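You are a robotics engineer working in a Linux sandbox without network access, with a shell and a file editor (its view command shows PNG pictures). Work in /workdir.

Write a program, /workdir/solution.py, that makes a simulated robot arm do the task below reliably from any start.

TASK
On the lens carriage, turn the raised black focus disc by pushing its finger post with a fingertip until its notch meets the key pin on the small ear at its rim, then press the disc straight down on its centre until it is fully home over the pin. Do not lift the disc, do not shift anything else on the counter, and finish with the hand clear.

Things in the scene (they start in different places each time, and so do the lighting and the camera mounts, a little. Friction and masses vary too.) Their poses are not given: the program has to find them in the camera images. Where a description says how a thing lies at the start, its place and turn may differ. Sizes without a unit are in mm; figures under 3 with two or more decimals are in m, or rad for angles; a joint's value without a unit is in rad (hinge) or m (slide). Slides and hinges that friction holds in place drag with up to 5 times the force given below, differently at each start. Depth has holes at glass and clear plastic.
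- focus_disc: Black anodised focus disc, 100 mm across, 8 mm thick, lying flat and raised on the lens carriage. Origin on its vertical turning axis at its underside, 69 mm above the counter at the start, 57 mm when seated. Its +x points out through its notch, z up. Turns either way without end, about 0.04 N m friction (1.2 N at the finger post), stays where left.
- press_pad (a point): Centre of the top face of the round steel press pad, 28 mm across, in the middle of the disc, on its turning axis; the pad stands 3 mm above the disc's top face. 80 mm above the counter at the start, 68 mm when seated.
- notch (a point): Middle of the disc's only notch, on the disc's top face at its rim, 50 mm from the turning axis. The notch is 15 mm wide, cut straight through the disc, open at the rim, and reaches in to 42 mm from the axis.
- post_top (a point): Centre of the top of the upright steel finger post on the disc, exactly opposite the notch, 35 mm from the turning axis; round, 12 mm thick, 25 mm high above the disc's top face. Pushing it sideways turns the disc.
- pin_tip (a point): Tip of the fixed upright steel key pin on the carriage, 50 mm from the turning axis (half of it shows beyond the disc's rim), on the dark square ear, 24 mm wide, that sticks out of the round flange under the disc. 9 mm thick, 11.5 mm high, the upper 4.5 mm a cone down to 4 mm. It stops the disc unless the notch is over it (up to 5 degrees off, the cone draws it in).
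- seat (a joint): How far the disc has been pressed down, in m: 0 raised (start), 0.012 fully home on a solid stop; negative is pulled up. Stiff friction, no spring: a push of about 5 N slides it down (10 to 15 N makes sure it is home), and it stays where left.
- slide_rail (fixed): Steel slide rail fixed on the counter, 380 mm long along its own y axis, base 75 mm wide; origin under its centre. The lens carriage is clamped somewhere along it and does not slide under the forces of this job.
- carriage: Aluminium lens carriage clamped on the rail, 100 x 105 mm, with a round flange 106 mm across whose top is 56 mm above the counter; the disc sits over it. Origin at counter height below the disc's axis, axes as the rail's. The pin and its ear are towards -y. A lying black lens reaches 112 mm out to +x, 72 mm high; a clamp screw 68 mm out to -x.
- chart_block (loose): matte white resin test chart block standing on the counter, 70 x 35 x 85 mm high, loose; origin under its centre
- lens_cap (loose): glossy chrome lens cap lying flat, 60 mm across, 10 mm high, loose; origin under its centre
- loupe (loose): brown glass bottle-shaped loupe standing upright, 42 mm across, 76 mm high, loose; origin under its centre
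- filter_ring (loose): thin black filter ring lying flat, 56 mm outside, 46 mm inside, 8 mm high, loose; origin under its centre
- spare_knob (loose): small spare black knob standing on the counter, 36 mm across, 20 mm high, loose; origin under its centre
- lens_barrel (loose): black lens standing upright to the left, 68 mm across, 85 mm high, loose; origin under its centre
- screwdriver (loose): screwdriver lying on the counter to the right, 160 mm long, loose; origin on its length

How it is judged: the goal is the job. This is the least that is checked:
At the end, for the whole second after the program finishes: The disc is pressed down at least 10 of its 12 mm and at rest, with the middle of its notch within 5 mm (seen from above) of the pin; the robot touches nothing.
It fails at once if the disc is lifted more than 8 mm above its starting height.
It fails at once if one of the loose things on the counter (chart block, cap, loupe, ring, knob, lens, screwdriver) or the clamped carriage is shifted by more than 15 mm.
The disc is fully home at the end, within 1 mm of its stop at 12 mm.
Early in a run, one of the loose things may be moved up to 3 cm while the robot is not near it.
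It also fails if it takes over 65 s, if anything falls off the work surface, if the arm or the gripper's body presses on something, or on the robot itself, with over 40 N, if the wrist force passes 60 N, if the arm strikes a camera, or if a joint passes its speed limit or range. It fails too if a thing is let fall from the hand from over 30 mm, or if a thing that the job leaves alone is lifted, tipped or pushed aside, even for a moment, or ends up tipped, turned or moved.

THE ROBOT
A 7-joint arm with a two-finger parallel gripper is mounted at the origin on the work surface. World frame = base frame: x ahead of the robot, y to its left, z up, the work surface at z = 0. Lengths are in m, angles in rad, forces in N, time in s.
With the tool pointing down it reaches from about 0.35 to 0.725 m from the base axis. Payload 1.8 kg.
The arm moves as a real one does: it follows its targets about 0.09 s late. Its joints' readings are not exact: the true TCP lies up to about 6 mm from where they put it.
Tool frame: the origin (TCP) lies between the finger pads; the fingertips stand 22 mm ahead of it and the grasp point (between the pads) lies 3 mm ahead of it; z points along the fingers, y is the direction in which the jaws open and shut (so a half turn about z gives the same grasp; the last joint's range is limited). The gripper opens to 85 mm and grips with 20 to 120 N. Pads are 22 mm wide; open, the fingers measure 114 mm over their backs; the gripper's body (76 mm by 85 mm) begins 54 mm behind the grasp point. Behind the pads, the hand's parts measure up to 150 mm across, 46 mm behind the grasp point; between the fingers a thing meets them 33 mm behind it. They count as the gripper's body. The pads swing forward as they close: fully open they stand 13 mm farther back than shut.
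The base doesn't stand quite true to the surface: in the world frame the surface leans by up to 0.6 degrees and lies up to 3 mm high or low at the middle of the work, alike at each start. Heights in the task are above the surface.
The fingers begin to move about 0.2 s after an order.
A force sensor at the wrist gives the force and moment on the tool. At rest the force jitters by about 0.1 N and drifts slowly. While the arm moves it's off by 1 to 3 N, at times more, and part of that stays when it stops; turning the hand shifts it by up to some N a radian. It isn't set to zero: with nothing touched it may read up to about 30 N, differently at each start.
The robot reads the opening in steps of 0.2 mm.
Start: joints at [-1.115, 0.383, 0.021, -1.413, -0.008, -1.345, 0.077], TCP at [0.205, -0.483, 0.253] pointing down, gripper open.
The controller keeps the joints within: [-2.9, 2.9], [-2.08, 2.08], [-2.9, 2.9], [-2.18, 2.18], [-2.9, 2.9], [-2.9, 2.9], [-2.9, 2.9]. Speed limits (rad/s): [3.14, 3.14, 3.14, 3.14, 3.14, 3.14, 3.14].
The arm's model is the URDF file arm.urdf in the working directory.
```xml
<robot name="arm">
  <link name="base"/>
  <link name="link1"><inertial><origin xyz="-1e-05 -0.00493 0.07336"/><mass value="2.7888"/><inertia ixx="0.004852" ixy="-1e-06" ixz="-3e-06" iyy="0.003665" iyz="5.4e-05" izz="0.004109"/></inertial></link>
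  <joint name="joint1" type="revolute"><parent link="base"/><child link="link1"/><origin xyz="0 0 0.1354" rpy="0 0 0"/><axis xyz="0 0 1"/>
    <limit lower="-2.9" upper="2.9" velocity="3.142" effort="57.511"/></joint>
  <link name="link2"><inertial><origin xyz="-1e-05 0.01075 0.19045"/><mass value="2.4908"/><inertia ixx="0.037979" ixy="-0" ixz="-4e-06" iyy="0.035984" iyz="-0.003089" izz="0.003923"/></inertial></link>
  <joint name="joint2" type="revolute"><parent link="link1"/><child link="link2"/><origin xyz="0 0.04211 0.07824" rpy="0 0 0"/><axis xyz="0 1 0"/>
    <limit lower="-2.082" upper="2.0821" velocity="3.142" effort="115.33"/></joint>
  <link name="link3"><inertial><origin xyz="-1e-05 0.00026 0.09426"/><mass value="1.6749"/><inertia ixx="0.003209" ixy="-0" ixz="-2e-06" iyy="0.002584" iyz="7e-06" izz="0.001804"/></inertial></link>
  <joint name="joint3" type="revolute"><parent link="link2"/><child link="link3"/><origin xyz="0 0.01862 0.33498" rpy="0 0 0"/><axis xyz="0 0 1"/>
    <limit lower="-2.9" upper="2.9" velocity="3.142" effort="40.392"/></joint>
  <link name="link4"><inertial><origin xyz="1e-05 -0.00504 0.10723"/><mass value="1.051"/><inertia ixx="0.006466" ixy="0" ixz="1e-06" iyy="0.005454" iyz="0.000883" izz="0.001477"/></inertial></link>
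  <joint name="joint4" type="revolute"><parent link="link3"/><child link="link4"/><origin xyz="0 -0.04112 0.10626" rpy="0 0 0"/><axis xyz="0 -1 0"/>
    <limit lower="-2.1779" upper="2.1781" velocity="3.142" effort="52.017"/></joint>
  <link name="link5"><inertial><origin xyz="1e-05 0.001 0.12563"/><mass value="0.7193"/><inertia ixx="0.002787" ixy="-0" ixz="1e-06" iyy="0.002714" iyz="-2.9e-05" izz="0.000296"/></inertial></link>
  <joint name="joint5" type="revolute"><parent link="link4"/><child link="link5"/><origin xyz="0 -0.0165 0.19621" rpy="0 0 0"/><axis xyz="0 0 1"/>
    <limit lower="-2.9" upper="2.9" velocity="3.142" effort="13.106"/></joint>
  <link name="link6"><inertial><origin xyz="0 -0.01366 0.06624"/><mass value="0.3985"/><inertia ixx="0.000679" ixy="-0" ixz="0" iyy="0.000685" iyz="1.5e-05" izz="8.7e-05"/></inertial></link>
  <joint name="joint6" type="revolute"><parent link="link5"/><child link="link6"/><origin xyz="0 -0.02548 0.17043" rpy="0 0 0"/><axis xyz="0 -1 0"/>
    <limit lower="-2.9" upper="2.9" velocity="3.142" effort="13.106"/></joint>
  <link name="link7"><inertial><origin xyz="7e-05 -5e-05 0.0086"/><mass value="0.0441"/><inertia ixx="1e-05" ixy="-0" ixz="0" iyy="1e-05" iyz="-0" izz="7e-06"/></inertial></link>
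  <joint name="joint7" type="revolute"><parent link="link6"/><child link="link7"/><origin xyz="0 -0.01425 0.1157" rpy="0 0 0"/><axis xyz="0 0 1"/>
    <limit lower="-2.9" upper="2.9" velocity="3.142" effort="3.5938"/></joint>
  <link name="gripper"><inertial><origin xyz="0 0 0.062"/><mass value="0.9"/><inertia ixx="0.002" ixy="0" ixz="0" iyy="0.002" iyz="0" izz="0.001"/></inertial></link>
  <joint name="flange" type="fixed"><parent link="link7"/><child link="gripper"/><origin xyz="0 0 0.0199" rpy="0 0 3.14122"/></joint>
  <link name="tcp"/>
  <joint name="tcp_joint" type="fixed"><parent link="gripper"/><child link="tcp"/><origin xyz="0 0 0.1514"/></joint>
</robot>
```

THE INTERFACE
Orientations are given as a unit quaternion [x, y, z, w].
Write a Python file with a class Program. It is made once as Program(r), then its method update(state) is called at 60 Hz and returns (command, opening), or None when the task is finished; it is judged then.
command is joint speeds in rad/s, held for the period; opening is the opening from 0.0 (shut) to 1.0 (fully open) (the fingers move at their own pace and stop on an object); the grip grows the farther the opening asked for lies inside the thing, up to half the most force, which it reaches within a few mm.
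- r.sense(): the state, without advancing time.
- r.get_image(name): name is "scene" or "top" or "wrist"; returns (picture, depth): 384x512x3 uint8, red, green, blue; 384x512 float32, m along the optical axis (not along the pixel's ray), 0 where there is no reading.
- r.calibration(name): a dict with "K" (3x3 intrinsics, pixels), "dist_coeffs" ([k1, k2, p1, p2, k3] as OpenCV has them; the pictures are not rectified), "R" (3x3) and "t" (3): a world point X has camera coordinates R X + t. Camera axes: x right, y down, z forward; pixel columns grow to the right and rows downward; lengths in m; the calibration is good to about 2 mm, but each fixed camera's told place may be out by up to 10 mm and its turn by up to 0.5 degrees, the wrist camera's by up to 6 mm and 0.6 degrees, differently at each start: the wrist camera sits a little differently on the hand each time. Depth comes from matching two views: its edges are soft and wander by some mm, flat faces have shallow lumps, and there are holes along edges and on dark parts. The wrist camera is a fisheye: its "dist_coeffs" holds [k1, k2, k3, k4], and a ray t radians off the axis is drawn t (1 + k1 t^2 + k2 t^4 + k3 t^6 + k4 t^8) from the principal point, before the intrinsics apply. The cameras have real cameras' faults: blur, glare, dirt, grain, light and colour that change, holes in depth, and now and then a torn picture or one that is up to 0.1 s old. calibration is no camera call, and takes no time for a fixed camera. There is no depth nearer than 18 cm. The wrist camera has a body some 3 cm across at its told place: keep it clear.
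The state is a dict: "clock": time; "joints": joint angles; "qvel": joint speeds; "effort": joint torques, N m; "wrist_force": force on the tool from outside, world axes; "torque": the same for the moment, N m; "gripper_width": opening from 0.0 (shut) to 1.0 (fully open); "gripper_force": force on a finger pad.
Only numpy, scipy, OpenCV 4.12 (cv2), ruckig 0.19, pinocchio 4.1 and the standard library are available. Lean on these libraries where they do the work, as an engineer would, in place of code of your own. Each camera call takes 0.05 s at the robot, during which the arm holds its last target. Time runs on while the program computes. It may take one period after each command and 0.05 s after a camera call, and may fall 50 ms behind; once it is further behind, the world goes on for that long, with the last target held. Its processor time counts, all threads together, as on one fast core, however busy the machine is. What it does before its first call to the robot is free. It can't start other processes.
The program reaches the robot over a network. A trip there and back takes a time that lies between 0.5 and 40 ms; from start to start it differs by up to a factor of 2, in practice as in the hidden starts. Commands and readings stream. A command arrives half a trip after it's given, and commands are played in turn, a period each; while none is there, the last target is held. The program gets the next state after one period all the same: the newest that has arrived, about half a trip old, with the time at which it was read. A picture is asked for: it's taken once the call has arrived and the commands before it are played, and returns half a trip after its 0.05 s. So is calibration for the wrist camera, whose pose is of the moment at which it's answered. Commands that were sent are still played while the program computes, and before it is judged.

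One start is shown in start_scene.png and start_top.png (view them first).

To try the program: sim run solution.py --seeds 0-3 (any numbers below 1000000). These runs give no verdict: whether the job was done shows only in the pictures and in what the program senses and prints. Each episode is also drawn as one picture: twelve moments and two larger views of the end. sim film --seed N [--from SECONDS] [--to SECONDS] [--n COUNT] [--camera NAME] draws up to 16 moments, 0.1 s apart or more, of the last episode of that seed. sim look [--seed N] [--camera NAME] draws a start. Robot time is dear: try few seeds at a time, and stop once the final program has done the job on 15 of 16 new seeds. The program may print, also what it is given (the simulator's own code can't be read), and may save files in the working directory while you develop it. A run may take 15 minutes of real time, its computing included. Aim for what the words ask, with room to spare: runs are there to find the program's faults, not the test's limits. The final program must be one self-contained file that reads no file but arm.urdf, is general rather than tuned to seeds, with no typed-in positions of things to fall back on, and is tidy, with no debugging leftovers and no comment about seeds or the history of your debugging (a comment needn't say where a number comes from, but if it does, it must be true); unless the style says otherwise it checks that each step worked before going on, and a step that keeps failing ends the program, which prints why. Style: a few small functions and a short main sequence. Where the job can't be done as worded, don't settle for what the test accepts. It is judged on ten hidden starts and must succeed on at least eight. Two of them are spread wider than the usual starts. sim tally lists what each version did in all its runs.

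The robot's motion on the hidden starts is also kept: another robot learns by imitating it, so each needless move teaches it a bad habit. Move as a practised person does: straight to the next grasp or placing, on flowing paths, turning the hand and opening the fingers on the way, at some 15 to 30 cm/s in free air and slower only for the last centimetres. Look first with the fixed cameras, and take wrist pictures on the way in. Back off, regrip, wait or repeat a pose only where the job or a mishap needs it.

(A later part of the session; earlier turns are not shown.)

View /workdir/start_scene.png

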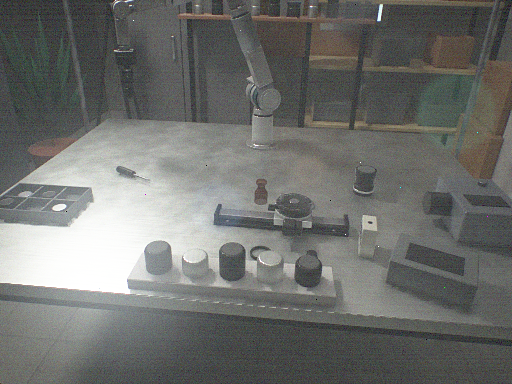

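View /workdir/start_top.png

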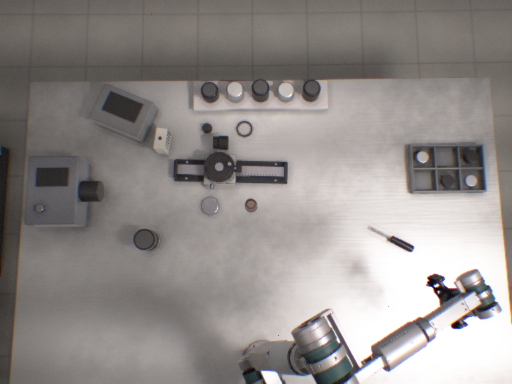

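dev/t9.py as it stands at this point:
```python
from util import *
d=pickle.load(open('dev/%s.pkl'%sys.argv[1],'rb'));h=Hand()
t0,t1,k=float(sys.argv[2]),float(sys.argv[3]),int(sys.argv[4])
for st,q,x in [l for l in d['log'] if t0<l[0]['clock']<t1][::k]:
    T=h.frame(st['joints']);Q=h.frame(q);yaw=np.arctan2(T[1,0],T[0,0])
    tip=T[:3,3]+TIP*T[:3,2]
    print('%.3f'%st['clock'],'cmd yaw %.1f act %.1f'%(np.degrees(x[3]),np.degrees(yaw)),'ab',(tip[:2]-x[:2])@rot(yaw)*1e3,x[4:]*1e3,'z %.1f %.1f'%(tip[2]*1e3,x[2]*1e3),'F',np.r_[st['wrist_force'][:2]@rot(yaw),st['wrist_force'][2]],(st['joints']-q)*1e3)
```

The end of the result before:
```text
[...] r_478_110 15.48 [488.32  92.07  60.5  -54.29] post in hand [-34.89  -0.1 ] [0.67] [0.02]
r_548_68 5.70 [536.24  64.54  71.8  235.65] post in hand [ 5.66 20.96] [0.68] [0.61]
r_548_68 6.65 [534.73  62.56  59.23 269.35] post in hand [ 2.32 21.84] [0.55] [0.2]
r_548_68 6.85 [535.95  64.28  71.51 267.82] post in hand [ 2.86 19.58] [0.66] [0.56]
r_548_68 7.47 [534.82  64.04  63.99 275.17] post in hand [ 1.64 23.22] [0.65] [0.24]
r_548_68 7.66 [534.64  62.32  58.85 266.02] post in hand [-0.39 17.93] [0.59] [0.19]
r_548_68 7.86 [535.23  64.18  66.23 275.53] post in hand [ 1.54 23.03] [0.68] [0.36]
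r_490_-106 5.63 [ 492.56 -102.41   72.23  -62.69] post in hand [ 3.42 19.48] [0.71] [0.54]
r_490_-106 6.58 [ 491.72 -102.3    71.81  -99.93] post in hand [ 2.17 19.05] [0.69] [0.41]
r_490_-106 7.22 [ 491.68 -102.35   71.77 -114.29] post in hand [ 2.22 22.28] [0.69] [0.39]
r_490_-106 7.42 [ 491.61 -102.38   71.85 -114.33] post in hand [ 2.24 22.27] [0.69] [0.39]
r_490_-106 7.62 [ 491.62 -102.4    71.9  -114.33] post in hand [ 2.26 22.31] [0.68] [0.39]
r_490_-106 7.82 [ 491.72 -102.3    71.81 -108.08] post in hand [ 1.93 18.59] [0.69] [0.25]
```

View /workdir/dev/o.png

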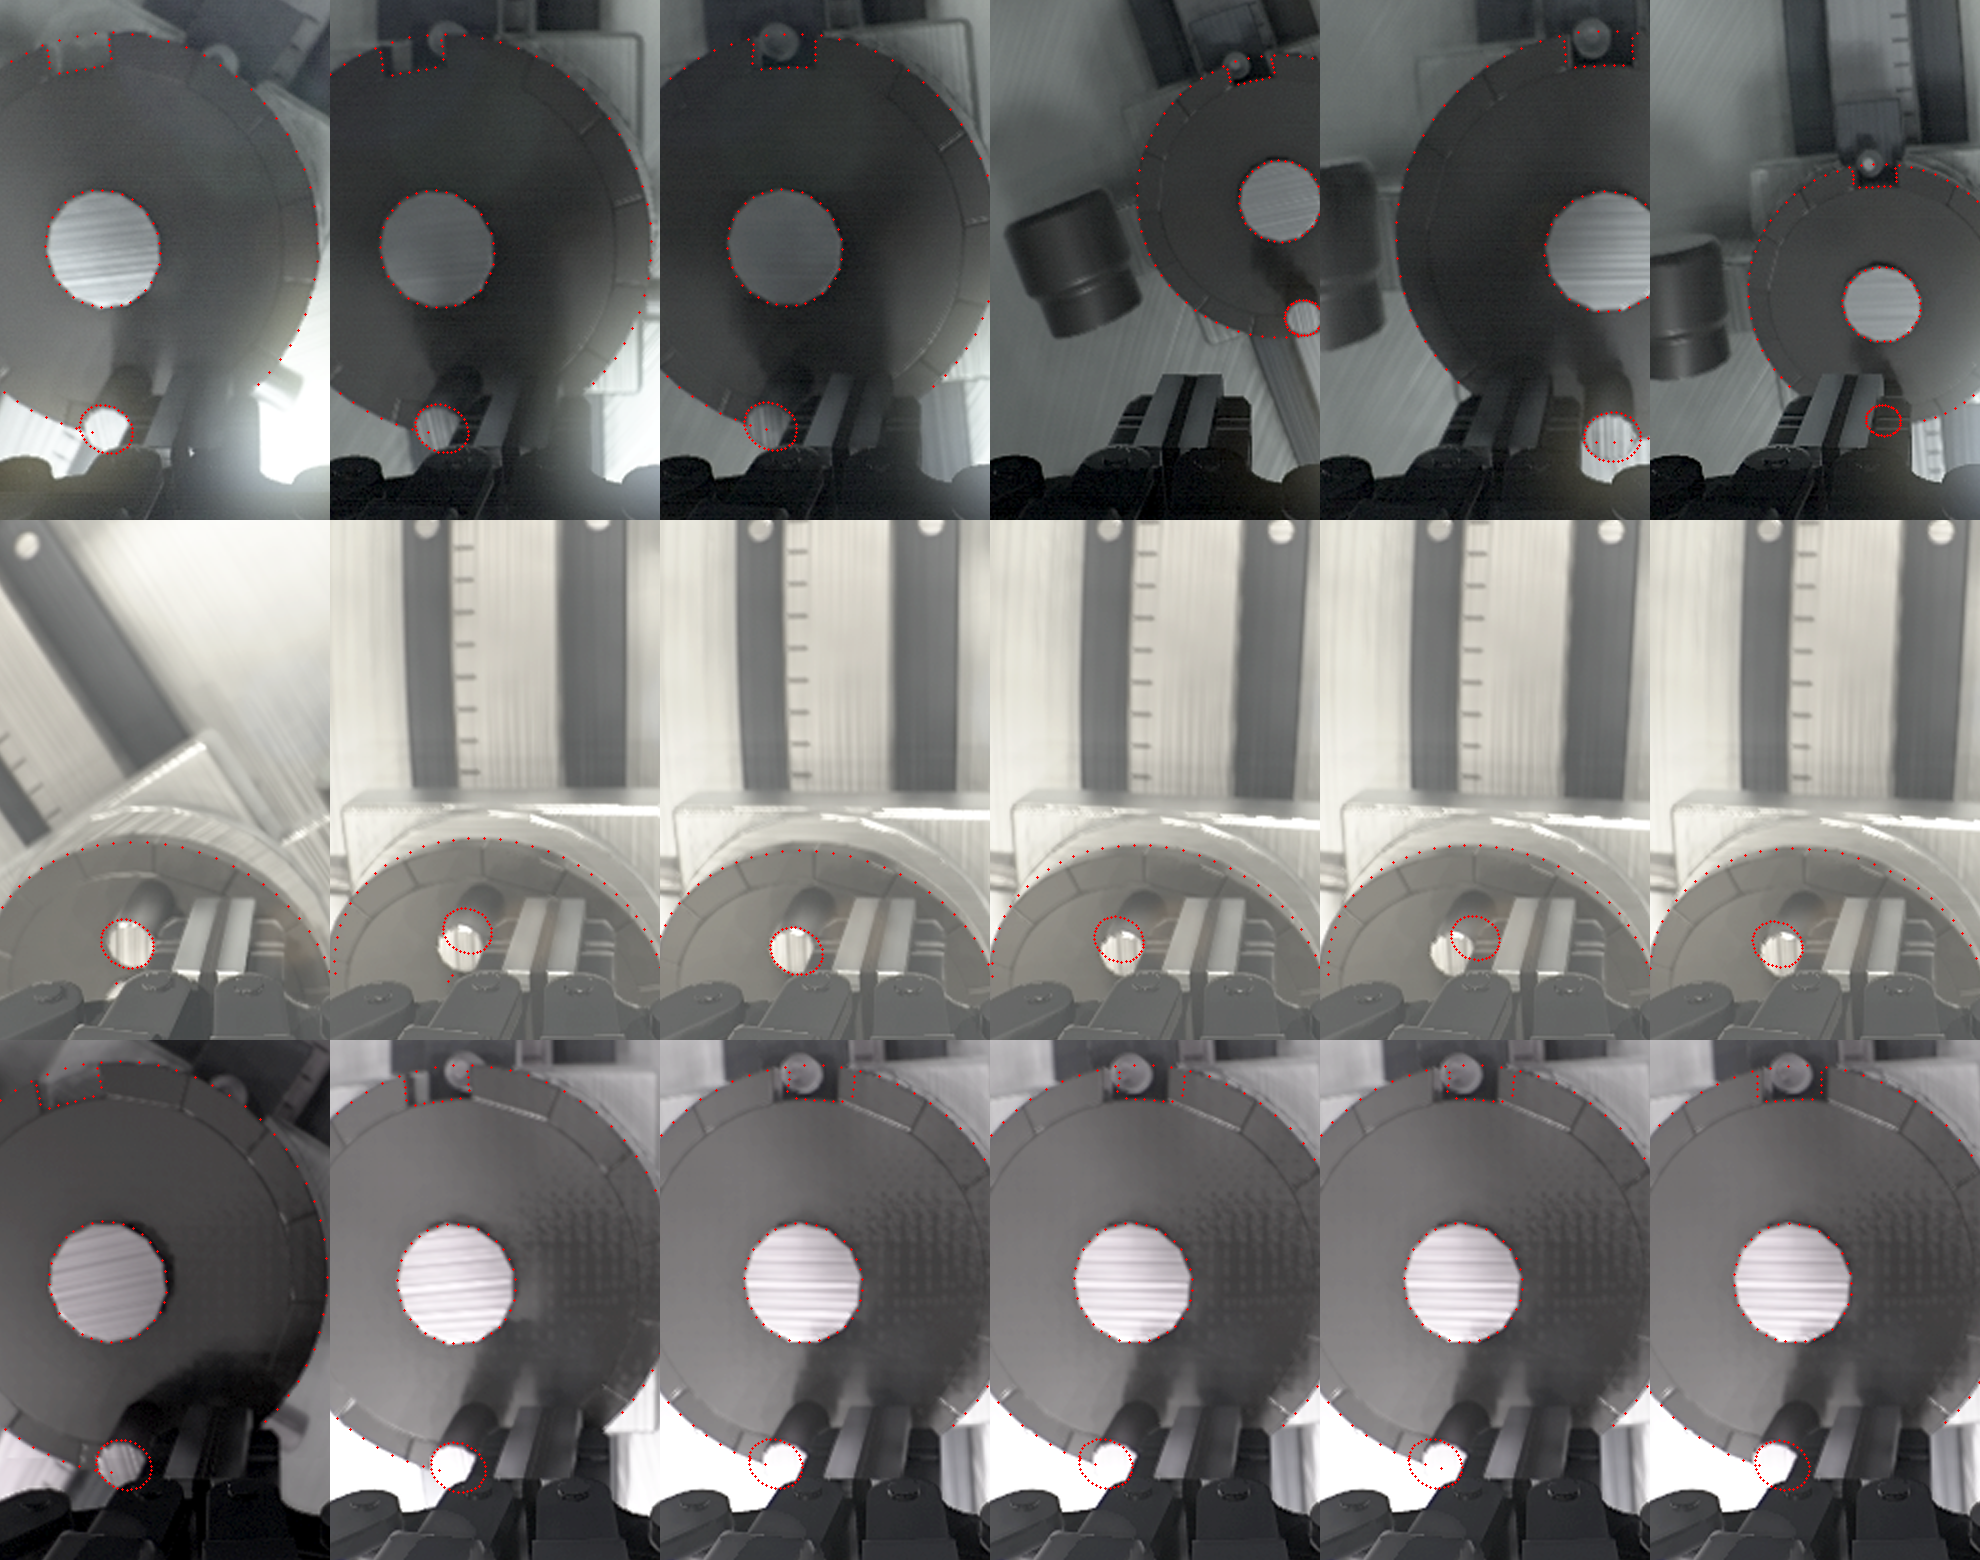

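```bash
cd /workdir; python3 dev/t9.py r_556_13 2.0 11.5 5 | cut -c1-170; python3 dev/t9.py r_490_-106 3.3 7.0 6| cut -c1-170
```

```text
2.008 cmd yaw -18.4 act -21.8 ab [ -4.52 -46.44] [  7.98 -14.76] z 199.9 196.0 F [-0.17  4.08 -8.15] [-64.19 -40.56   2.16 -45.47   5.86   4.38  -4.07]
2.092 cmd yaw -15.7 act -19.1 ab [ -5.86 -46.62] [  8.41 -15.56] z 198.0 194.1 F [-0.98  4.58 -8.42] [-61.16 -44.26   2.19 -51.99   6.29   7.03  -1.02]
2.175 cmd yaw -13.1 act -16.5 ab [ -6.95 -46.69] [  8.84 -16.36] z 196.1 192.2 F [-2.1   3.95 -8.19] [-57.67 -47.47   2.19 -58.11   5.99   9.88   2.51]
2.258 cmd yaw -10.7 act -13.9 ab [ -7.18 -44.17] [  9.23 -17.08] z 194.1 190.4 F [-0.19  5.1  -7.3 ] [-50.69 -47.61   2.3  -60.38   6.59  11.97   5.96]
2.342 cmd yaw -8.8 act -11.4 ab [ -5.34 -38.36] [  9.55 -17.66] z 192.2 189.0 F [-0.33  5.59 -8.32] [-39.54 -42.88   2.47 -55.92   7.7   14.15   6.97]
2.425 cmd yaw -7.3 act -9.3 ab [ -2.   -31.54] [  9.8  -18.11] z 190.6 188.0 F [-0.36  4.88 -9.09] [-27.39 -35.3    2.58 -46.66   8.09  15.53   6.71]
2.508 cmd yaw -6.3 act -7.6 ab [  0.65 -25.22] [ 10.  -18.5] z 189.3 186.3 F [-0.89  3.9  -9.1 ] [-15.95 -27.86   2.59 -34.41   7.93  10.45   7.56]
2.592 cmd yaw -6.0 act -6.4 ab [  4.66 -19.34] [ 10.  -18.5] z 188.0 182.1 F [-0.59  4.69 -7.96] [ -6.09 -18.91   2.67 -12.48   6.92  -2.62   1.96]
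2.675 cmd yaw -6.0 act -5.9 ab [  7.44 -16.48] [ 10.  -18.5] z 184.6 176.4 F [-0.24  4.58 -8.19] [  0.38 -11.87   2.5    5.13   3.35 -15.82  -1.  ]
2.758 cmd yaw -6.0 act -5.8 ab [  9.67 -15.33] [ 10.  -18.5] z 180.3 170.6 F [ 0.04  5.26 -8.58] [  2.04  -8.69   2.51  14.62   2.93 -21.05  -1.12]
2.842 cmd yaw -6.0 act -5.7 ab [ 11.53 -16.65] [ 10.  -18.5] z 175.1 164.7 F [-0.33  3.54 -7.97] [  1.85  -7.91   1.71  17.21  -0.74 -19.55  -1.25]
2.925 cmd yaw -6.0 act -5.8 ab [ 10.95 -16.78] [ 10.  -18.5] z 168.3 158.9 F [ 0.43  4.01 -8.5 ] [  1.51  -7.21   1.11  15.85   0.81 -19.69  -1.37]
3.083 cmd yaw -6.0 act -5.9 ab [  9.94 -16.86] [ 10.08 -18.5 ] z 159.0 153.0 F [-0.1   4.66 -8.18] [  1.94  -4.66   0.54  10.27   1.22 -15.2   -1.12]
3.167 cmd yaw -6.6 act -5.9 ab [ 11.76 -16.92] [ 11.58 -18.5 ] z 155.5 146.4 F [-0.59  4.05 -8.39] [  3.01  -7.47   0.09  14.38  -0.09 -20.37  -9.  ]
3.250 cmd yaw -8.0 act -6.3 ab [ 13.96 -16.97] [ 16.23 -18.5 ] z 149.0 139.7 F [-0.34  3.98 -7.91] [  3.65 -11.54   0.09   8.3    0.83 -19.39 -27.09]
3.333 cmd yaw -9.7 act -7.4 ab [ 15.62 -17.55] [ 22.76 -18.5 ] z 142.3 133.1 F [-0.27  3.86 -8.66] [  4.84 -19.14   0.09  -4.69   0.85 -17.6  -35.94]
3.417 cmd yaw -10.9 act -9.0 ab [ 18.86 -18.39] [ 28.86 -18.5 ] z 134.9 126.4 F [-1.34  3.79 -7.58] [  5.2  -23.93  -0.02 -15.28   0.08 -13.48 -27.52]
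3.500 cmd yaw -11.1 act -10.4 ab [ 22.78 -18.88] [ 32.29 -18.5 ] z 126.6 119.7 F [-0.47  4.72 -9.2 ] [  3.17 -19.52   0.01 -12.95   1.17 -15.98  -9.92]
3.583 cmd yaw -11.1 act -11.0 ab [ 28.61 -19.31] [ 33.  -18.5] z 120.2 113.1 F [-0.55  3.9  -8.28] [  0.93 -12.42  -0.01  -0.05  -0.52 -18.16  -1.6 ]
3.667 cmd yaw -11.1 act -11.2 ab [ 31.9  -19.37] [ 33.  -18.5] z 114.6 106.4 F [-0.95  4.1  -8.56] [ -0.96  -9.    -0.15   9.04   0.37 -20.72  -0.16]
3.750 cmd yaw -11.1 act -11.2 ab [ 34.39 -19.74] [ 33.  -18.5] z 110.0 99.7 F [-0.48  4.03 -8.08] [ -1.57  -9.24  -0.35  14.68  -1.32 -22.15  -0.07]
3.833 cmd yaw -11.1 act -11.2 ab [ 35.31 -18.99] [ 33.  -18.5] z 103.3 93.1 F [-0.09  4.12 -7.99] [ -1.46  -9.49  -0.42  14.41   0.36 -18.74  -0.15]
3.917 cmd yaw -11.1 act -11.2 ab [ 34.17 -18.78] [ 33.  -18.5] z 96.2 86.8 F [-0.48  4.43 -8.95] [ -0.76  -9.32  -0.41  12.37   0.64 -19.36  -0.24]
4.000 cmd yaw -11.0 act -11.1 ab [ 33.6  -18.47] [ 33.  -18.5] z 89.4 82.8 F [-1.3   4.52 -8.56] [  0.01  -6.79  -0.39   8.16   0.36 -13.81   2.05]
4.083 cmd yaw -10.0 act -11.1 ab [ 33.01 -17.93] [ 33.  -18.5] z 84.1 81.8 F [-0.44  4.05 -8.63] [-0.33 -3.07 -0.28  1.67  1.44 -4.85 17.96]
4.167 cmd yaw -7.6 act -10.4 ab [ 32.98 -19.01] [ 33.  -18.5] z 82.0 81.8 F [-0.62  3.57 -8.44] [-2.6  -2.2  -0.44 -3.62 -0.62  0.75 47.06]
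4.250 cmd yaw -3.5 act -8.6 ab [ 32.51 -19.91] [ 33.  -18.5] z 81.1 81.8 F [-0.27  3.62 -7.75] [-6.1  -3.59 -0.44 -8.98 -0.68  4.29 82.87]
4.333 cmd yaw 2.0 act -5.4 ab [ 30.95 -20.9 ] [ 33.  -18.5] z 79.8 81.8 F [-0.87  3.9  -8.46] [-10.09  -4.59  -0.42 -14.74  -0.32   6.11 119.07]
4.417 cmd yaw 8.5 act -0.6 ab [ 29.76 -21.99] [ 33.  -18.5] z 79.5 81.8 F [-1.1   4.06 -8.13] [-14.06  -4.75  -0.45 -15.92  -0.65   4.29 145.29]
4.500 cmd yaw 15.2 act 5.4 ab [ 29.35 -22.89] [ 33.  -18.5] z 79.6 81.8 F [-0.02  2.96 -8.89] [-15.59  -3.92  -0.58 -14.53  -4.04   3.59 157.02]
4.583 cmd yaw 21.9 act 11.6 ab [ 28.77 -24.56] [ 33.  -18.5] z 79.7 81.8 F [ 0.34  1.37 -9.05] [-16.79  -2.54  -1.76 -12.43  -8.48   3.29 164.8 ]
4.667 cmd yaw 28.6 act 18.3 ab [ 28.68 -24.48] [ 33.  -18.5] z 79.7 81.8 F [-0.05  0.42 -9.24] [-17.37  -1.16  -2.08  -9.99  -8.3    4.52 164.91]
4.750 cmd yaw 35.3 act 24.9 ab [ 28.63 -23.86] [ 33.  -18.5] z 79.7 81.8 F [ 0.26  0.29 -8.43] [-17.4    0.25  -1.97  -7.17  -7.67   4.69 164.94]
4.833 cmd yaw 41.9 act 31.6 ab [ 28.56 -23.22] [ 33.  -18.5] z 79.8 81.8 F [  2.12   0.12 -10.14] [-17.29   1.75  -1.87  -4.13  -6.9    4.2  165.11]
4.983 cmd yaw 48.5 act 40.8 ab [ 29.02 -21.57] [ 33.  -18.7] z 79.7 81.8 F [ 0.69  0.66 -8.61] [-12.16   3.83  -1.79  -0.49  -5.8    1.45 123.57]
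5.067 cmd yaw 54.2 act 45.3 ab [ 28.64 -23.39] [ 33.   -19.91] z 79.8 81.8 F [  0.84  -0.82 -10.4 ] [-14.52   5.26  -2.15   2.2   -6.03   1.22 142.34]
5.150 cmd yaw 58.4 act 51.0 ab [ 28.63 -23.55] [ 33.   -20.61] z 79.6 81.8 F [-0.94  1.49 -8.54] [-12.44   6.07  -1.92   3.07  -6.1    0.67 118.13]
5.233 cmd yaw 61.1 act 56.0 ab [ 28.39 -24.32] [ 33.   -20.62] z 79.2 81.8 F [ 0.4  -0.95 -6.96] [-10.73   7.51  -1.89   4.6   -6.81   0.62  79.6 ]
5.317 cmd yaw 62.7 act 59.2 ab [ 28.39 -24.15] [ 33.   -20.62] z 79.1 81.8 F [ 0.72 -0.58 -7.76] [-9.03  7.46 -1.86  4.08 -6.48  0.92 54.73]
5.400 cmd yaw 64.1 act 61.2 ab [ 28.45 -23.84] [ 33.   -20.62] z 79.0 81.8 F [ 0.96  0.15 -7.65] [-8.19  7.34 -1.83  3.57 -5.92  1.14 43.93]
5.483 cmd yaw 65.6 act 62.8 ab [ 28.41 -23.76] [ 33.   -20.62] z 79.0 81.8 F [ 0.51 -0.84 -7.29] [-8.07  7.33 -1.86  3.66 -5.89  1.23 42.76]
5.567 cmd yaw 66.5 act 64.5 ab [ 28.64 -22.79] [ 33.   -20.62] z 79.1 81.8 F [-0.13 -0.45 -8.42] [-6.47  6.23 -1.88  2.1  -4.86  0.68 30.41]
5.650 cmd yaw 66.7 act 65.9 ab [ 29.14 -21.91] [ 33.   -20.62] z 79.5 81.8 F [-0.03 -0.08 -8.74] [-4.1   4.47 -1.91  0.02 -3.73  0.51  9.21]
5.733 cmd yaw 66.7 act 66.8 ab [ 30.09 -21.61] [ 33.   -20.62] z 80.2 81.8 F [ 0.09 -0.96 -8.35] [-2.21  2.81 -1.87 -0.52 -2.35  0.51 -4.82]
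5.892 cmd yaw 66.7 act 66.9 ab [ 31.26 -21.23] [ 33.   -20.62] z 81.1 81.8 F [-0.09 -0.56 -8.73] [-0.43  1.18 -1.91 -0.57 -1.49  0.51 -4.74]
5.975 cmd yaw 66.7 act 66.8 ab [ 31.66 -21.09] [ 33.   -21.27] z 81.3 81.8 F [-0.02 -0.69 -8.61] [ 0.55 -0.42 -1.63 -2.69 -1.47  1.45 -2.91]
6.058 cmd yaw 66.7 act 66.8 ab [ 32.01 -20.95] [ 32.92 -23.26] z 81.4 81.8 F [ 0.08 -0.54 -8.24] [ 2.43 -4.   -1.17 -9.   -1.22  4.27 -0.5 ]
6.142 cmd yaw 66.7 act 66.8 ab [ 32.25 -20.63] [ 31.42 -24.64] z 81.5 81.8 F [-0.2  -0.05 -9.11] [  5.75  -4.97  -0.92 -10.11  -0.23   3.35   2.9 ]
6.225 cmd yaw 66.7 act 66.7 ab [ 34.67 -20.73] [ 26.5  -24.74] z 82.5 81.8 F [ 0.92  0.5  -8.19] [12.4  -0.68  0.32  1.67  6.38 -2.07  8.33]
6.308 cmd yaw 66.7 act 67.1 ab [ 34.83 -20.84] [ 18.83 -24.74] z 82.6 81.8 F [ 0.67  1.05 -8.12] [23.73  5.89  1.35 13.9   5.95 -7.85 13.9 ]
6.392 cmd yaw 66.7 act 67.1 ab [ 28.57 -22.27] [ 10.6  -24.35] z 81.2 82.2 F [ 1.13  0.57 -8.82] [25.54 12.69  1.99 20.66  4.32 -8.44 16.7 ]
6.475 cmd yaw 66.7 act 66.9 ab [ 17.15 -23.59] [  3.87 -21.67] z 80.9 83.9 F [ 0.93  0.75 -8.18] [17.07 18.45  1.68 24.41  0.85 -7.43 13.2 ]
6.558 cmd yaw 66.7 act 66.6 ab [  5.82 -23.3 ] [  0.6  -15.84] z 82.0 85.1 F [-0.92  0.83 -8.87] [ 1.34 22.2   1.02 30.17 -0.62 -9.97  3.77]
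6.642 cmd yaw 66.7 act 66.4 ab [ -1.31 -19.74] [ 0.   -8.86] z 84.1 85.1 F [ 0.1  -0.11 -7.88] [ -8.21  20.35  -1.79  32.56  -2.47 -13.32  -4.47]
6.725 cmd yaw 66.7 act 66.4 ab [ -0.55 -11.6 ] [-0.   -3.04] z 84.6 85.1 F [ 1.78  0.52 -7.95] [-10.3   16.36   0.29  27.7    4.06 -12.85  -7.99]
6.808 cmd yaw 66.7 act 66.6 ab [-1.4  -4.67] [-0.   -0.38] z 85.0 84.7 F [ 0.03 -0.05 -8.18] [ -5.81   8.65   0.09  16.08  -0.23 -11.66  -5.39]
6.892 cmd yaw 66.7 act 66.8 ab [ 0.2 -0. ] [-0.  0.] z 84.8 82.7 F [ 0.2   0.31 -7.39] [  0.62   0.02   0.07   6.72  -0.6  -10.71  -2.35]
6.975 cmd yaw 66.7 act 66.8 ab [2.24 1.86] [-0.  0.] z 83.4 80.2 F [ 1.49  0.98 -8.44] [  3.01  -3.88   0.56   3.9    3.64 -10.06  -1.05]
7.058 cmd yaw 66.7 act 66.8 ab [0.39 0.31] [-0.  0.] z 82.8 77.7 F [ 0.59  0.38 -7.82] [ 1.12 -7.15  0.12  3.53 -0.53 -9.32 -0.69]
7.142 cmd yaw 66.7 act 66.7 ab [-0.11 -0.4 ] [-0.  0.] z 80.9 75.3 F [ 0.94  0.64 -7.38] [-0.49 -8.36  0.1   3.39 -0.09 -8.23 -0.55]
7.225 cmd yaw 66.7 act 66.6 ab [-0.1  -0.19] [-0.  0.] z 78.0 73.1 F [ 1.13  0.6  -8.2 ] [-0.81 -7.28  0.18  2.88  0.83 -7.47 -0.47]
7.308 cmd yaw 66.7 act 66.7 ab [-0.06 -0.23] [-0.  0.] z 77.0 71.2 F [-0.12  2.64  0.14] [  1.13  -8.17  -0.1    4.18  -2.58 -10.32   1.61]
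7.392 cmd yaw 66.7 act 66.8 ab [-0.03 -0.22] [-0.  0.] z 74.9 69.4 F [-0.68  2.64  0.39] [ 2.69 -7.59 -0.17  3.63 -5.67 -9.65  3.07]
7.475 cmd yaw 66.7 act 66.6 ab [-0.06 -0.2 ] [-0.  0.] z 73.0 67.9 F [ 0.02  2.65 -0.41] [ 1.26 -7.24 -0.08  3.36 -2.87 -8.8   2.98]
7.558 cmd yaw 66.7 act 66.6 ab [-0.05 -0.19] [-0.  0.] z 71.3 66.5 F [ 0.22  2.5  -0.37] [ 1.01 -6.92 -0.05  3.1  -2.41 -8.22  2.92]
7.642 cmd yaw 66.7 act 66.7 ab [-0.04 -0.18] [-0.  0.] z 69.9 65.3 F [-0.2   2.59 -0.39] [ 1.5  -6.64 -0.08  2.8  -3.35 -7.77  3.09]
7.725 cmd yaw 66.7 act 66.7 ab [-0.04 -0.17] [-0.  0.] z 68.6 64.2 F [-0.17  2.87 -0.54] [ 1.47 -6.33 -0.09  2.53 -3.26 -7.21  3.09]
7.808 cmd yaw 66.7 act 66.7 ab [-0.04 -0.17] [-0.  0.] z 67.4 63.3 F [-0.    2.44 -0.56] [ 1.46 -6.06 -0.09  2.29 -3.23 -6.73  3.1 ]
7.892 cmd yaw 66.7 act 66.7 ab [-0.04 -0.16] [-0.  0.] z 66.4 62.5 F [-0.    2.41 -0.18] [ 1.46 -5.81 -0.1   2.08 -3.21 -6.29  3.11]
7.975 cmd yaw 66.7 act 66.7 ab [-0.04 -0.17] [-0.  0.] z 65.8 61.8 F [-0.46  3.12  1.19] [ 1.47 -5.84 -0.1   2.18 -3.25 -6.46  3.13]
8.058 cmd yaw 66.7 act 66.7 ab [-0.03 -0.18] [-0.  0.] z 65.7 61.2 F [-0.63  4.    4.44] [ 1.77 -6.66 -0.19  2.63 -3.66 -7.62  3.13]
8.142 cmd yaw 66.7 act 66.7 ab [-0.02 -0.19] [-0.  0.] z 65.7 60.5 F [-1.09  4.86  6.95] [ 2.53 -7.5  -0.54  3.03 -4.53 -8.72  3.71]
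8.225 cmd yaw 66.7 act 66.7 ab [-0.02 -0.21] [-0.  0.] z 65.7 59.8 F [-1.23  5.66  9.55] [ 2.69 -8.36 -0.79  3.48 -4.36 -9.81  4.17]
8.308 cmd yaw 66.7 act 66.7 ab [-0.02 -0.23] [-0.  0.] z 65.6 59.2 F [-1.47  6.64 11.98] [  2.78  -9.23  -0.96   3.94  -4.21 -10.91   4.14]
8.392 cmd yaw 66.7 act 66.7 ab [-0.02 -0.24] [-0.  0.] z 65.6 58.5 F [-1.73  7.5  14.51] [  2.84 -10.04  -1.07   4.35  -4.11 -11.94   4.12]
8.475 cmd yaw 66.7 act 66.7 ab [-0.02 -0.26] [-0.  0.] z 65.5 58.0 F [-1.8   8.32 16.89] [  2.89 -10.76  -1.18   4.69  -3.97 -12.8    4.09]
8.558 cmd yaw 66.7 act 66.6 ab [-0.02 -0.27] [-0.  0.] z 65.5 57.5 F [-1.77  8.97 18.88] [  2.92 -11.42  -1.28   5.    -3.84 -13.57   4.24]
8.642 cmd yaw 66.7 act 66.6 ab [-0.02 -0.28] [-0.  0.] z 65.4 57.1 F [-2.16  9.78 20.56] [  2.95 -12.02  -1.37   5.26  -3.72 -14.25   4.24]
8.725 cmd yaw 66.7 act 66.6 ab [-0.02 -0.3 ] [-0.  0.] z 65.4 56.7 F [-1.99 10.18 22.24] [  2.98 -12.54  -1.58   5.51  -3.37 -14.82   4.22]
8.808 cmd yaw 66.7 act 66.6 ab [-0.02 -0.31] [-0.  0.] z 65.4 56.3 F [-2.19 10.78 23.71] [  3.01 -13.01  -1.72   5.72  -3.14 -15.34   4.2 ]
8.892 cmd yaw 66.7 act 66.6 ab [-0.02 -0.32] [-0.  0.] z 65.4 56.6 F [-2.21 11.35 24.99] [  3.04 -12.6   -1.91   5.33  -2.84 -14.37   3.93]
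8.975 cmd yaw 66.7 act 66.6 ab [-0.02 -0.32] [-0.  0.] z 65.4 59.7 F [-2.33 11.23 25.  ] [ 3.05 -8.62 -1.95  2.38 -2.94 -7.41  3.98]
9.058 cmd yaw 66.7 act 66.6 ab [-0.03 -0.29] [-0.  0.] z 65.4 66.8 F [-1.88 10.12 21.38] [ 3.01  0.35 -1.89 -4.76 -3.28  8.75  4.26]
9.142 cmd yaw 66.7 act 66.7 ab [-0.06 -0.08] [-0.  0.] z 65.8 77.6 F [ 0.87  0.48 -1.93] [  2.74  13.22  -0.96 -15.55  -4.87  31.43   4.71]
9.225 cmd yaw 66.7 act 66.3 ab [-0.55  3.07] [-0.  0.] z 69.1 90.0 F [  1.26   1.4  -10.8 ] [  0.86  23.63  -0.63 -25.52   2.44  42.66   5.13]
9.308 cmd yaw 66.7 act 66.4 ab [-2.15  2.95] [-0.  0.] z 80.5 102.5 F [ 0.17  0.37 -8.81] [  0.62  24.46  -0.86 -27.44  -2.14  42.01   4.93]
9.392 cmd yaw 66.7 act 66.5 ab [-1.54  1.16] [-0.  0.] z 93.1 115.0 F [ 0.24  0.8  -7.73] [  0.64  23.65  -0.9  -28.3   -3.34  47.23   4.9 ]
9.475 cmd yaw 66.7 act 66.5 ab [-1.14  1.44] [-0.  0.] z 105.5 127.4 F [ 0.52  0.28 -7.87] [  0.85  22.5   -0.87 -29.77  -1.94  47.21   4.86]
9.558 cmd yaw 66.7 act 66.5 ab [-0.76  1.49] [-0.  0.] z 118.0 138.7 F [ 1.02  0.11 -8.46] [  1.52  20.21  -0.89 -29.37  -1.86  44.64   4.79]
9.642 cmd yaw 66.7 act 66.5 ab [-0.29  1.45] [-0.  0.] z 129.8 146.5 F [ 0.41 -1.04 -7.57] [  2.45  15.58  -0.92 -24.67  -2.07  35.81   4.67]
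9.725 cmd yaw 66.7 act 66.6 ab [0.29 1.6 ] [-0.  0.] z 139.6 150.3 F [ 0.99  1.02 -8.65] [  2.68   9.67  -0.88 -16.14  -0.32  21.72   3.37]
9.808 cmd yaw 66.7 act 66.7 ab [-0.04  0.86] [-0.  0.] z 146.2 151.1 F [ 0.53  0.42 -7.75] [ 2.49  4.43 -1.   -7.62 -1.83  9.43  2.27]
9.892 cmd yaw 66.7 act 66.7 ab [0.58 1.04] [-0.  0.] z 148.8 151.1 F [ 0.65  0.89 -8.14] [ 2.69  2.07 -0.89 -3.54 -0.11  3.45  1.53]
10.042 cmd yaw 66.7 act 66.7 ab [0.34 0.85] [-0.  0.] z 149.8 151.1 F [ 0.81  0.75 -8.28] [ 2.16  1.28 -0.91 -1.9  -0.07  1.12  0.73]
3.317 cmd yaw 68.7 act 68.6 ab [-37.39 -18.41] [-37.  -18.5] z 106.9 97.9 F [-0.28 -2.21  0.42] [ -0.51 -10.79  -0.06  11.11   0.06 -22.46  -0.09]
3.417 cmd yaw 68.7 act 68.6 ab [-37.2  -18.33] [-37.  -18.5] z 98.9 90.2 F [ 0.2  -1.2   0.31] [ -0.23 -10.79  -0.04  10.3    0.26 -21.74  -0.2 ]
3.517 cmd yaw 68.5 act 68.7 ab [-36.96 -18.2 ] [-37.  -18.5] z 91.1 85.4 F [ 0.23 -1.23  0.13] [  0.23  -7.07  -0.02   6.81   0.3  -14.81  -2.55]
3.617 cmd yaw 67.2 act 68.5 ab [-36.8 -18. ] [-37.  -18.5] z 85.7 84.5 F [ 0.19 -1.55 -0.5 ] [  0.98   0.22   0.02   4.12   0.26  -5.4  -22.4 ]
3.717 cmd yaw 63.7 act 67.4 ab [-36.75 -18.19] [-37.  -18.5] z 84.1 84.5 F [ 0.06 -1.7   0.66] [  2.28   5.45  -0.08   7.82  -0.65  -3.55 -62.24]
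3.817 cmd yaw 57.9 act 64.3 ab [-36.19 -17.76] [-37.  -18.5] z 82.1 84.5 F [ 1.12 -2.55  0.23] [   3.92   12.84   -0.25   13.71   -0.45   -4.91 -108.69]
3.917 cmd yaw 50.3 act 59.0 ab [-35.8  -18.12] [-37.  -18.5] z 81.6 84.5 F [ 1.99 -3.68  0.31] [   4.55   17.36   -0.25   19.18   -2.19   -5.46 -145.  ]
4.017 cmd yaw 42.3 act 51.3 ab [-35.74 -18.52] [-37.  -18.5] z 81.6 84.5 F [ 1.03 -4.07 -0.36] [   2.75   18.81   -0.3    21.47   -2.44   -6.04 -153.13]
4.117 cmd yaw 34.3 act 43.4 ab [-35.74 -18.5 ] [-37.  -18.5] z 81.7 84.5 F [ 2.16 -3.36 -0.62] [   0.1    18.81   -0.25   21.53   -1.25   -5.72 -157.67]
4.217 cmd yaw 26.3 act 35.3 ab [-36.07 -18.75] [-37.  -18.5] z 81.9 84.5 F [ 3.74 -3.3  -0.17] [  -2.47   18.28   -0.28   20.94   -1.88   -5.36 -160.02]
4.317 cmd yaw 18.3 act 27.3 ab [-36.64 -19.45] [-37.  -18.5] z 82.0 84.5 F [ 3.   -2.61  0.01] [  -5.65   17.47   -0.34   19.88   -3.2    -4.87 -161.97]
4.417 cmd yaw 10.2 act 19.2 ab [-37.22 -20.47] [-37.  -18.5] z 82.2 84.5 F [ 3.1  -1.3   0.13] [  -9.5    16.44   -0.38   18.3    -4.17   -4.38 -163.85]
4.517 cmd yaw 2.2 act 11.0 ab [-38.08 -22.56] [-37.  -18.5] z 82.2 84.5 F [ 2.15 -0.84 -0.51] [ -14.5    15.29   -1.03   16.23   -5.65   -4.   -165.59]
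4.617 cmd yaw -5.8 act 3.0 ab [-38.01 -23.41] [-37.  -18.5] z 82.3 84.5 F [ 1.97 -1.34  0.02] [ -16.26   13.9    -1.7    13.74   -7.16   -3.57 -167.16]
4.717 cmd yaw -13.8 act -5.0 ab [-37.7  -24.11] [-37.  -18.5] z 82.4 84.5 F [ 2.01 -0.63  0.15] [ -17.73   12.24   -2.09   10.94   -8.55   -3.16 -168.27]
4.817 cmd yaw -21.9 act -13.1 ab [-37.51 -24.57] [-37.  -18.5] z 82.4 84.5 F [ 1.36 -0.76  0.17] [ -18.91   10.43   -2.43    8.     -8.9    -3.74 -169.37]
4.917 cmd yaw -29.9 act -21.1 ab [-37.46 -24.68] [-37.  -18.5] z 82.4 84.5 F [ 1.66 -0.34  0.01] [ -19.55    8.54   -2.41    5.07   -8.48   -5.28 -170.03]
5.017 cmd yaw -37.9 act -29.1 ab [-37.29 -24.99] [-37.  -18.5] z 82.4 84.5 F [ 1.98 -0.33  0.89] [ -19.83    6.54   -2.44    1.87   -8.34   -6.3  -170.41]
5.117 cmd yaw -45.9 act -36.5 ab [-37.28 -24.62] [-37.  -18.5] z 82.4 84.5 F [ 1.57 -0.82  1.92] [ -19.7     4.39   -2.43   -1.63   -7.34   -6.29 -182.51]
5.217 cmd yaw -53.9 act -44.5 ab [-37.16 -24.36] [-37.  -18.5] z 82.2 84.5 F [ 0.88 -1.43  1.71] [ -19.03    2.02   -2.32   -5.71   -4.89   -4.98 -182.19]
5.317 cmd yaw -62.0 act -52.5 ab [-37.01 -24.95] [-37.  -18.5] z 82.2 84.5 F [1.88 0.14 1.72] [ -17.99   -1.87   -2.27  -11.89   -4.95   -2.32 -181.25]
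5.417 cmd yaw -70.0 act -60.8 ab [-36.68 -25.88] [-37.  -18.5] z 82.3 84.5 F [0.24 0.27 1.38] [ -16.9    -5.63   -2.28  -17.65   -4.38   -0.6  -177.02]
5.517 cmd yaw -78.0 act -68.7 ab [-36.71 -25.69] [-37.  -18.5] z 82.3 84.5 F [-0.4  -0.28  0.83] [ -15.17   -7.8    -2.13  -20.85   -1.22   -0.08 -178.85]
5.683 cmd yaw -85.9 act -79.3 ab [-37.81 -24.12] [-37.   -18.69] z 82.4 84.5 F [0.14 1.76 0.35] [  -4.58   -7.07   -1.86  -19.3    -1.9     1.37 -120.1 ]
5.783 cmd yaw -92.6 act -84.8 ab [-37.95 -25.9 ] [-37.   -19.46] z 82.2 84.5 F [-0.23  0.    1.29] [  -5.8    -9.1    -2.01  -22.86    2.51    0.51 -144.37]
5.883 cmd yaw -97.1 act -91.3 ab [-38.12 -25.18] [-37.   -19.48] z 82.2 84.5 F [-2.44  0.02  1.01] [  -2.2    -6.91   -1.88  -19.17    3.89    0.34 -107.49]
5.983 cmd yaw -99.6 act -96.1 ab [-37.93 -25.26] [-37.   -19.48] z 82.2 84.5 F [-1.66  0.42  1.09] [ -0.13  -4.22  -1.72 -14.89   4.6   -1.36 -64.52]
6.083 cmd yaw -101.2 act -99.0 ab [-37.89 -25.29] [-37.   -19.48] z 82.1 84.5 F [-1.38  0.71  0.4 ] [  0.94  -2.8   -1.68 -12.53   5.18  -2.18 -42.14]
6.183 cmd yaw -103.1 act -100.9 ab [-37.83 -25.37] [-37.   -19.48] z 82.1 84.5 F [-1.3   1.02  1.04] [  1.14  -2.9   -1.67 -12.65   5.61  -2.15 -41.69]
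6.283 cmd yaw -104.4 act -102.8 ab [-37.8 -25.4] [-37.   -19.48] z 82.1 84.5 F [-2.03  0.61  0.94] [  1.58  -2.2   -1.63 -11.45   6.02  -2.55 -30.88]
6.383 cmd yaw -104.5 act -104.2 ab [-37.95 -24.78] [-37.   -19.48] z 82.2 84.5 F [-2.05  0.87 -0.74] [ 1.99 -0.4  -1.58 -7.99  6.84 -2.74 -9.53]
6.483 cmd yaw -104.5 act -104.5 ab [-37.18 -23.36] [-37.   -19.48] z 82.8 84.5 F [-1.38  0.8  -0.4 ] [ 1.91  0.36 -1.69 -5.16  3.43 -2.74 -2.12]
6.650 cmd yaw -104.6 act -104.4 ab [-36.69 -21.46] [-37.   -19.48] z 83.6 84.5 F [-1.28  1.06 -1.1 ] [ 1.8   0.39 -1.51 -2.68 -0.26 -1.86 -1.8 ]
6.750 cmd yaw -105.5 act -104.5 ab [-36.7  -20.72] [-37.   -19.48] z 83.9 84.5 F [-1.04  1.22 -0.97] [  1.36  -0.8   -1.19  -3.67  -1.3   -0.45 -16.66]
6.850 cmd yaw -107.1 act -105.3 ab [-36.72 -20.31] [-37.   -19.48] z 84.1 84.5 F [-0.56  0.73 -1.61] [  0.73  -1.85  -0.92  -4.98  -1.31   0.87 -30.74]
6.950 cmd yaw -108.0 act -106.8 ab [-36.78 -19.77] [-37.   -19.48] z 84.1 84.5 F [-0.87  0.85 -1.55] [  0.42  -1.07  -0.58  -3.54  -1.11   1.65 -21.25]
```

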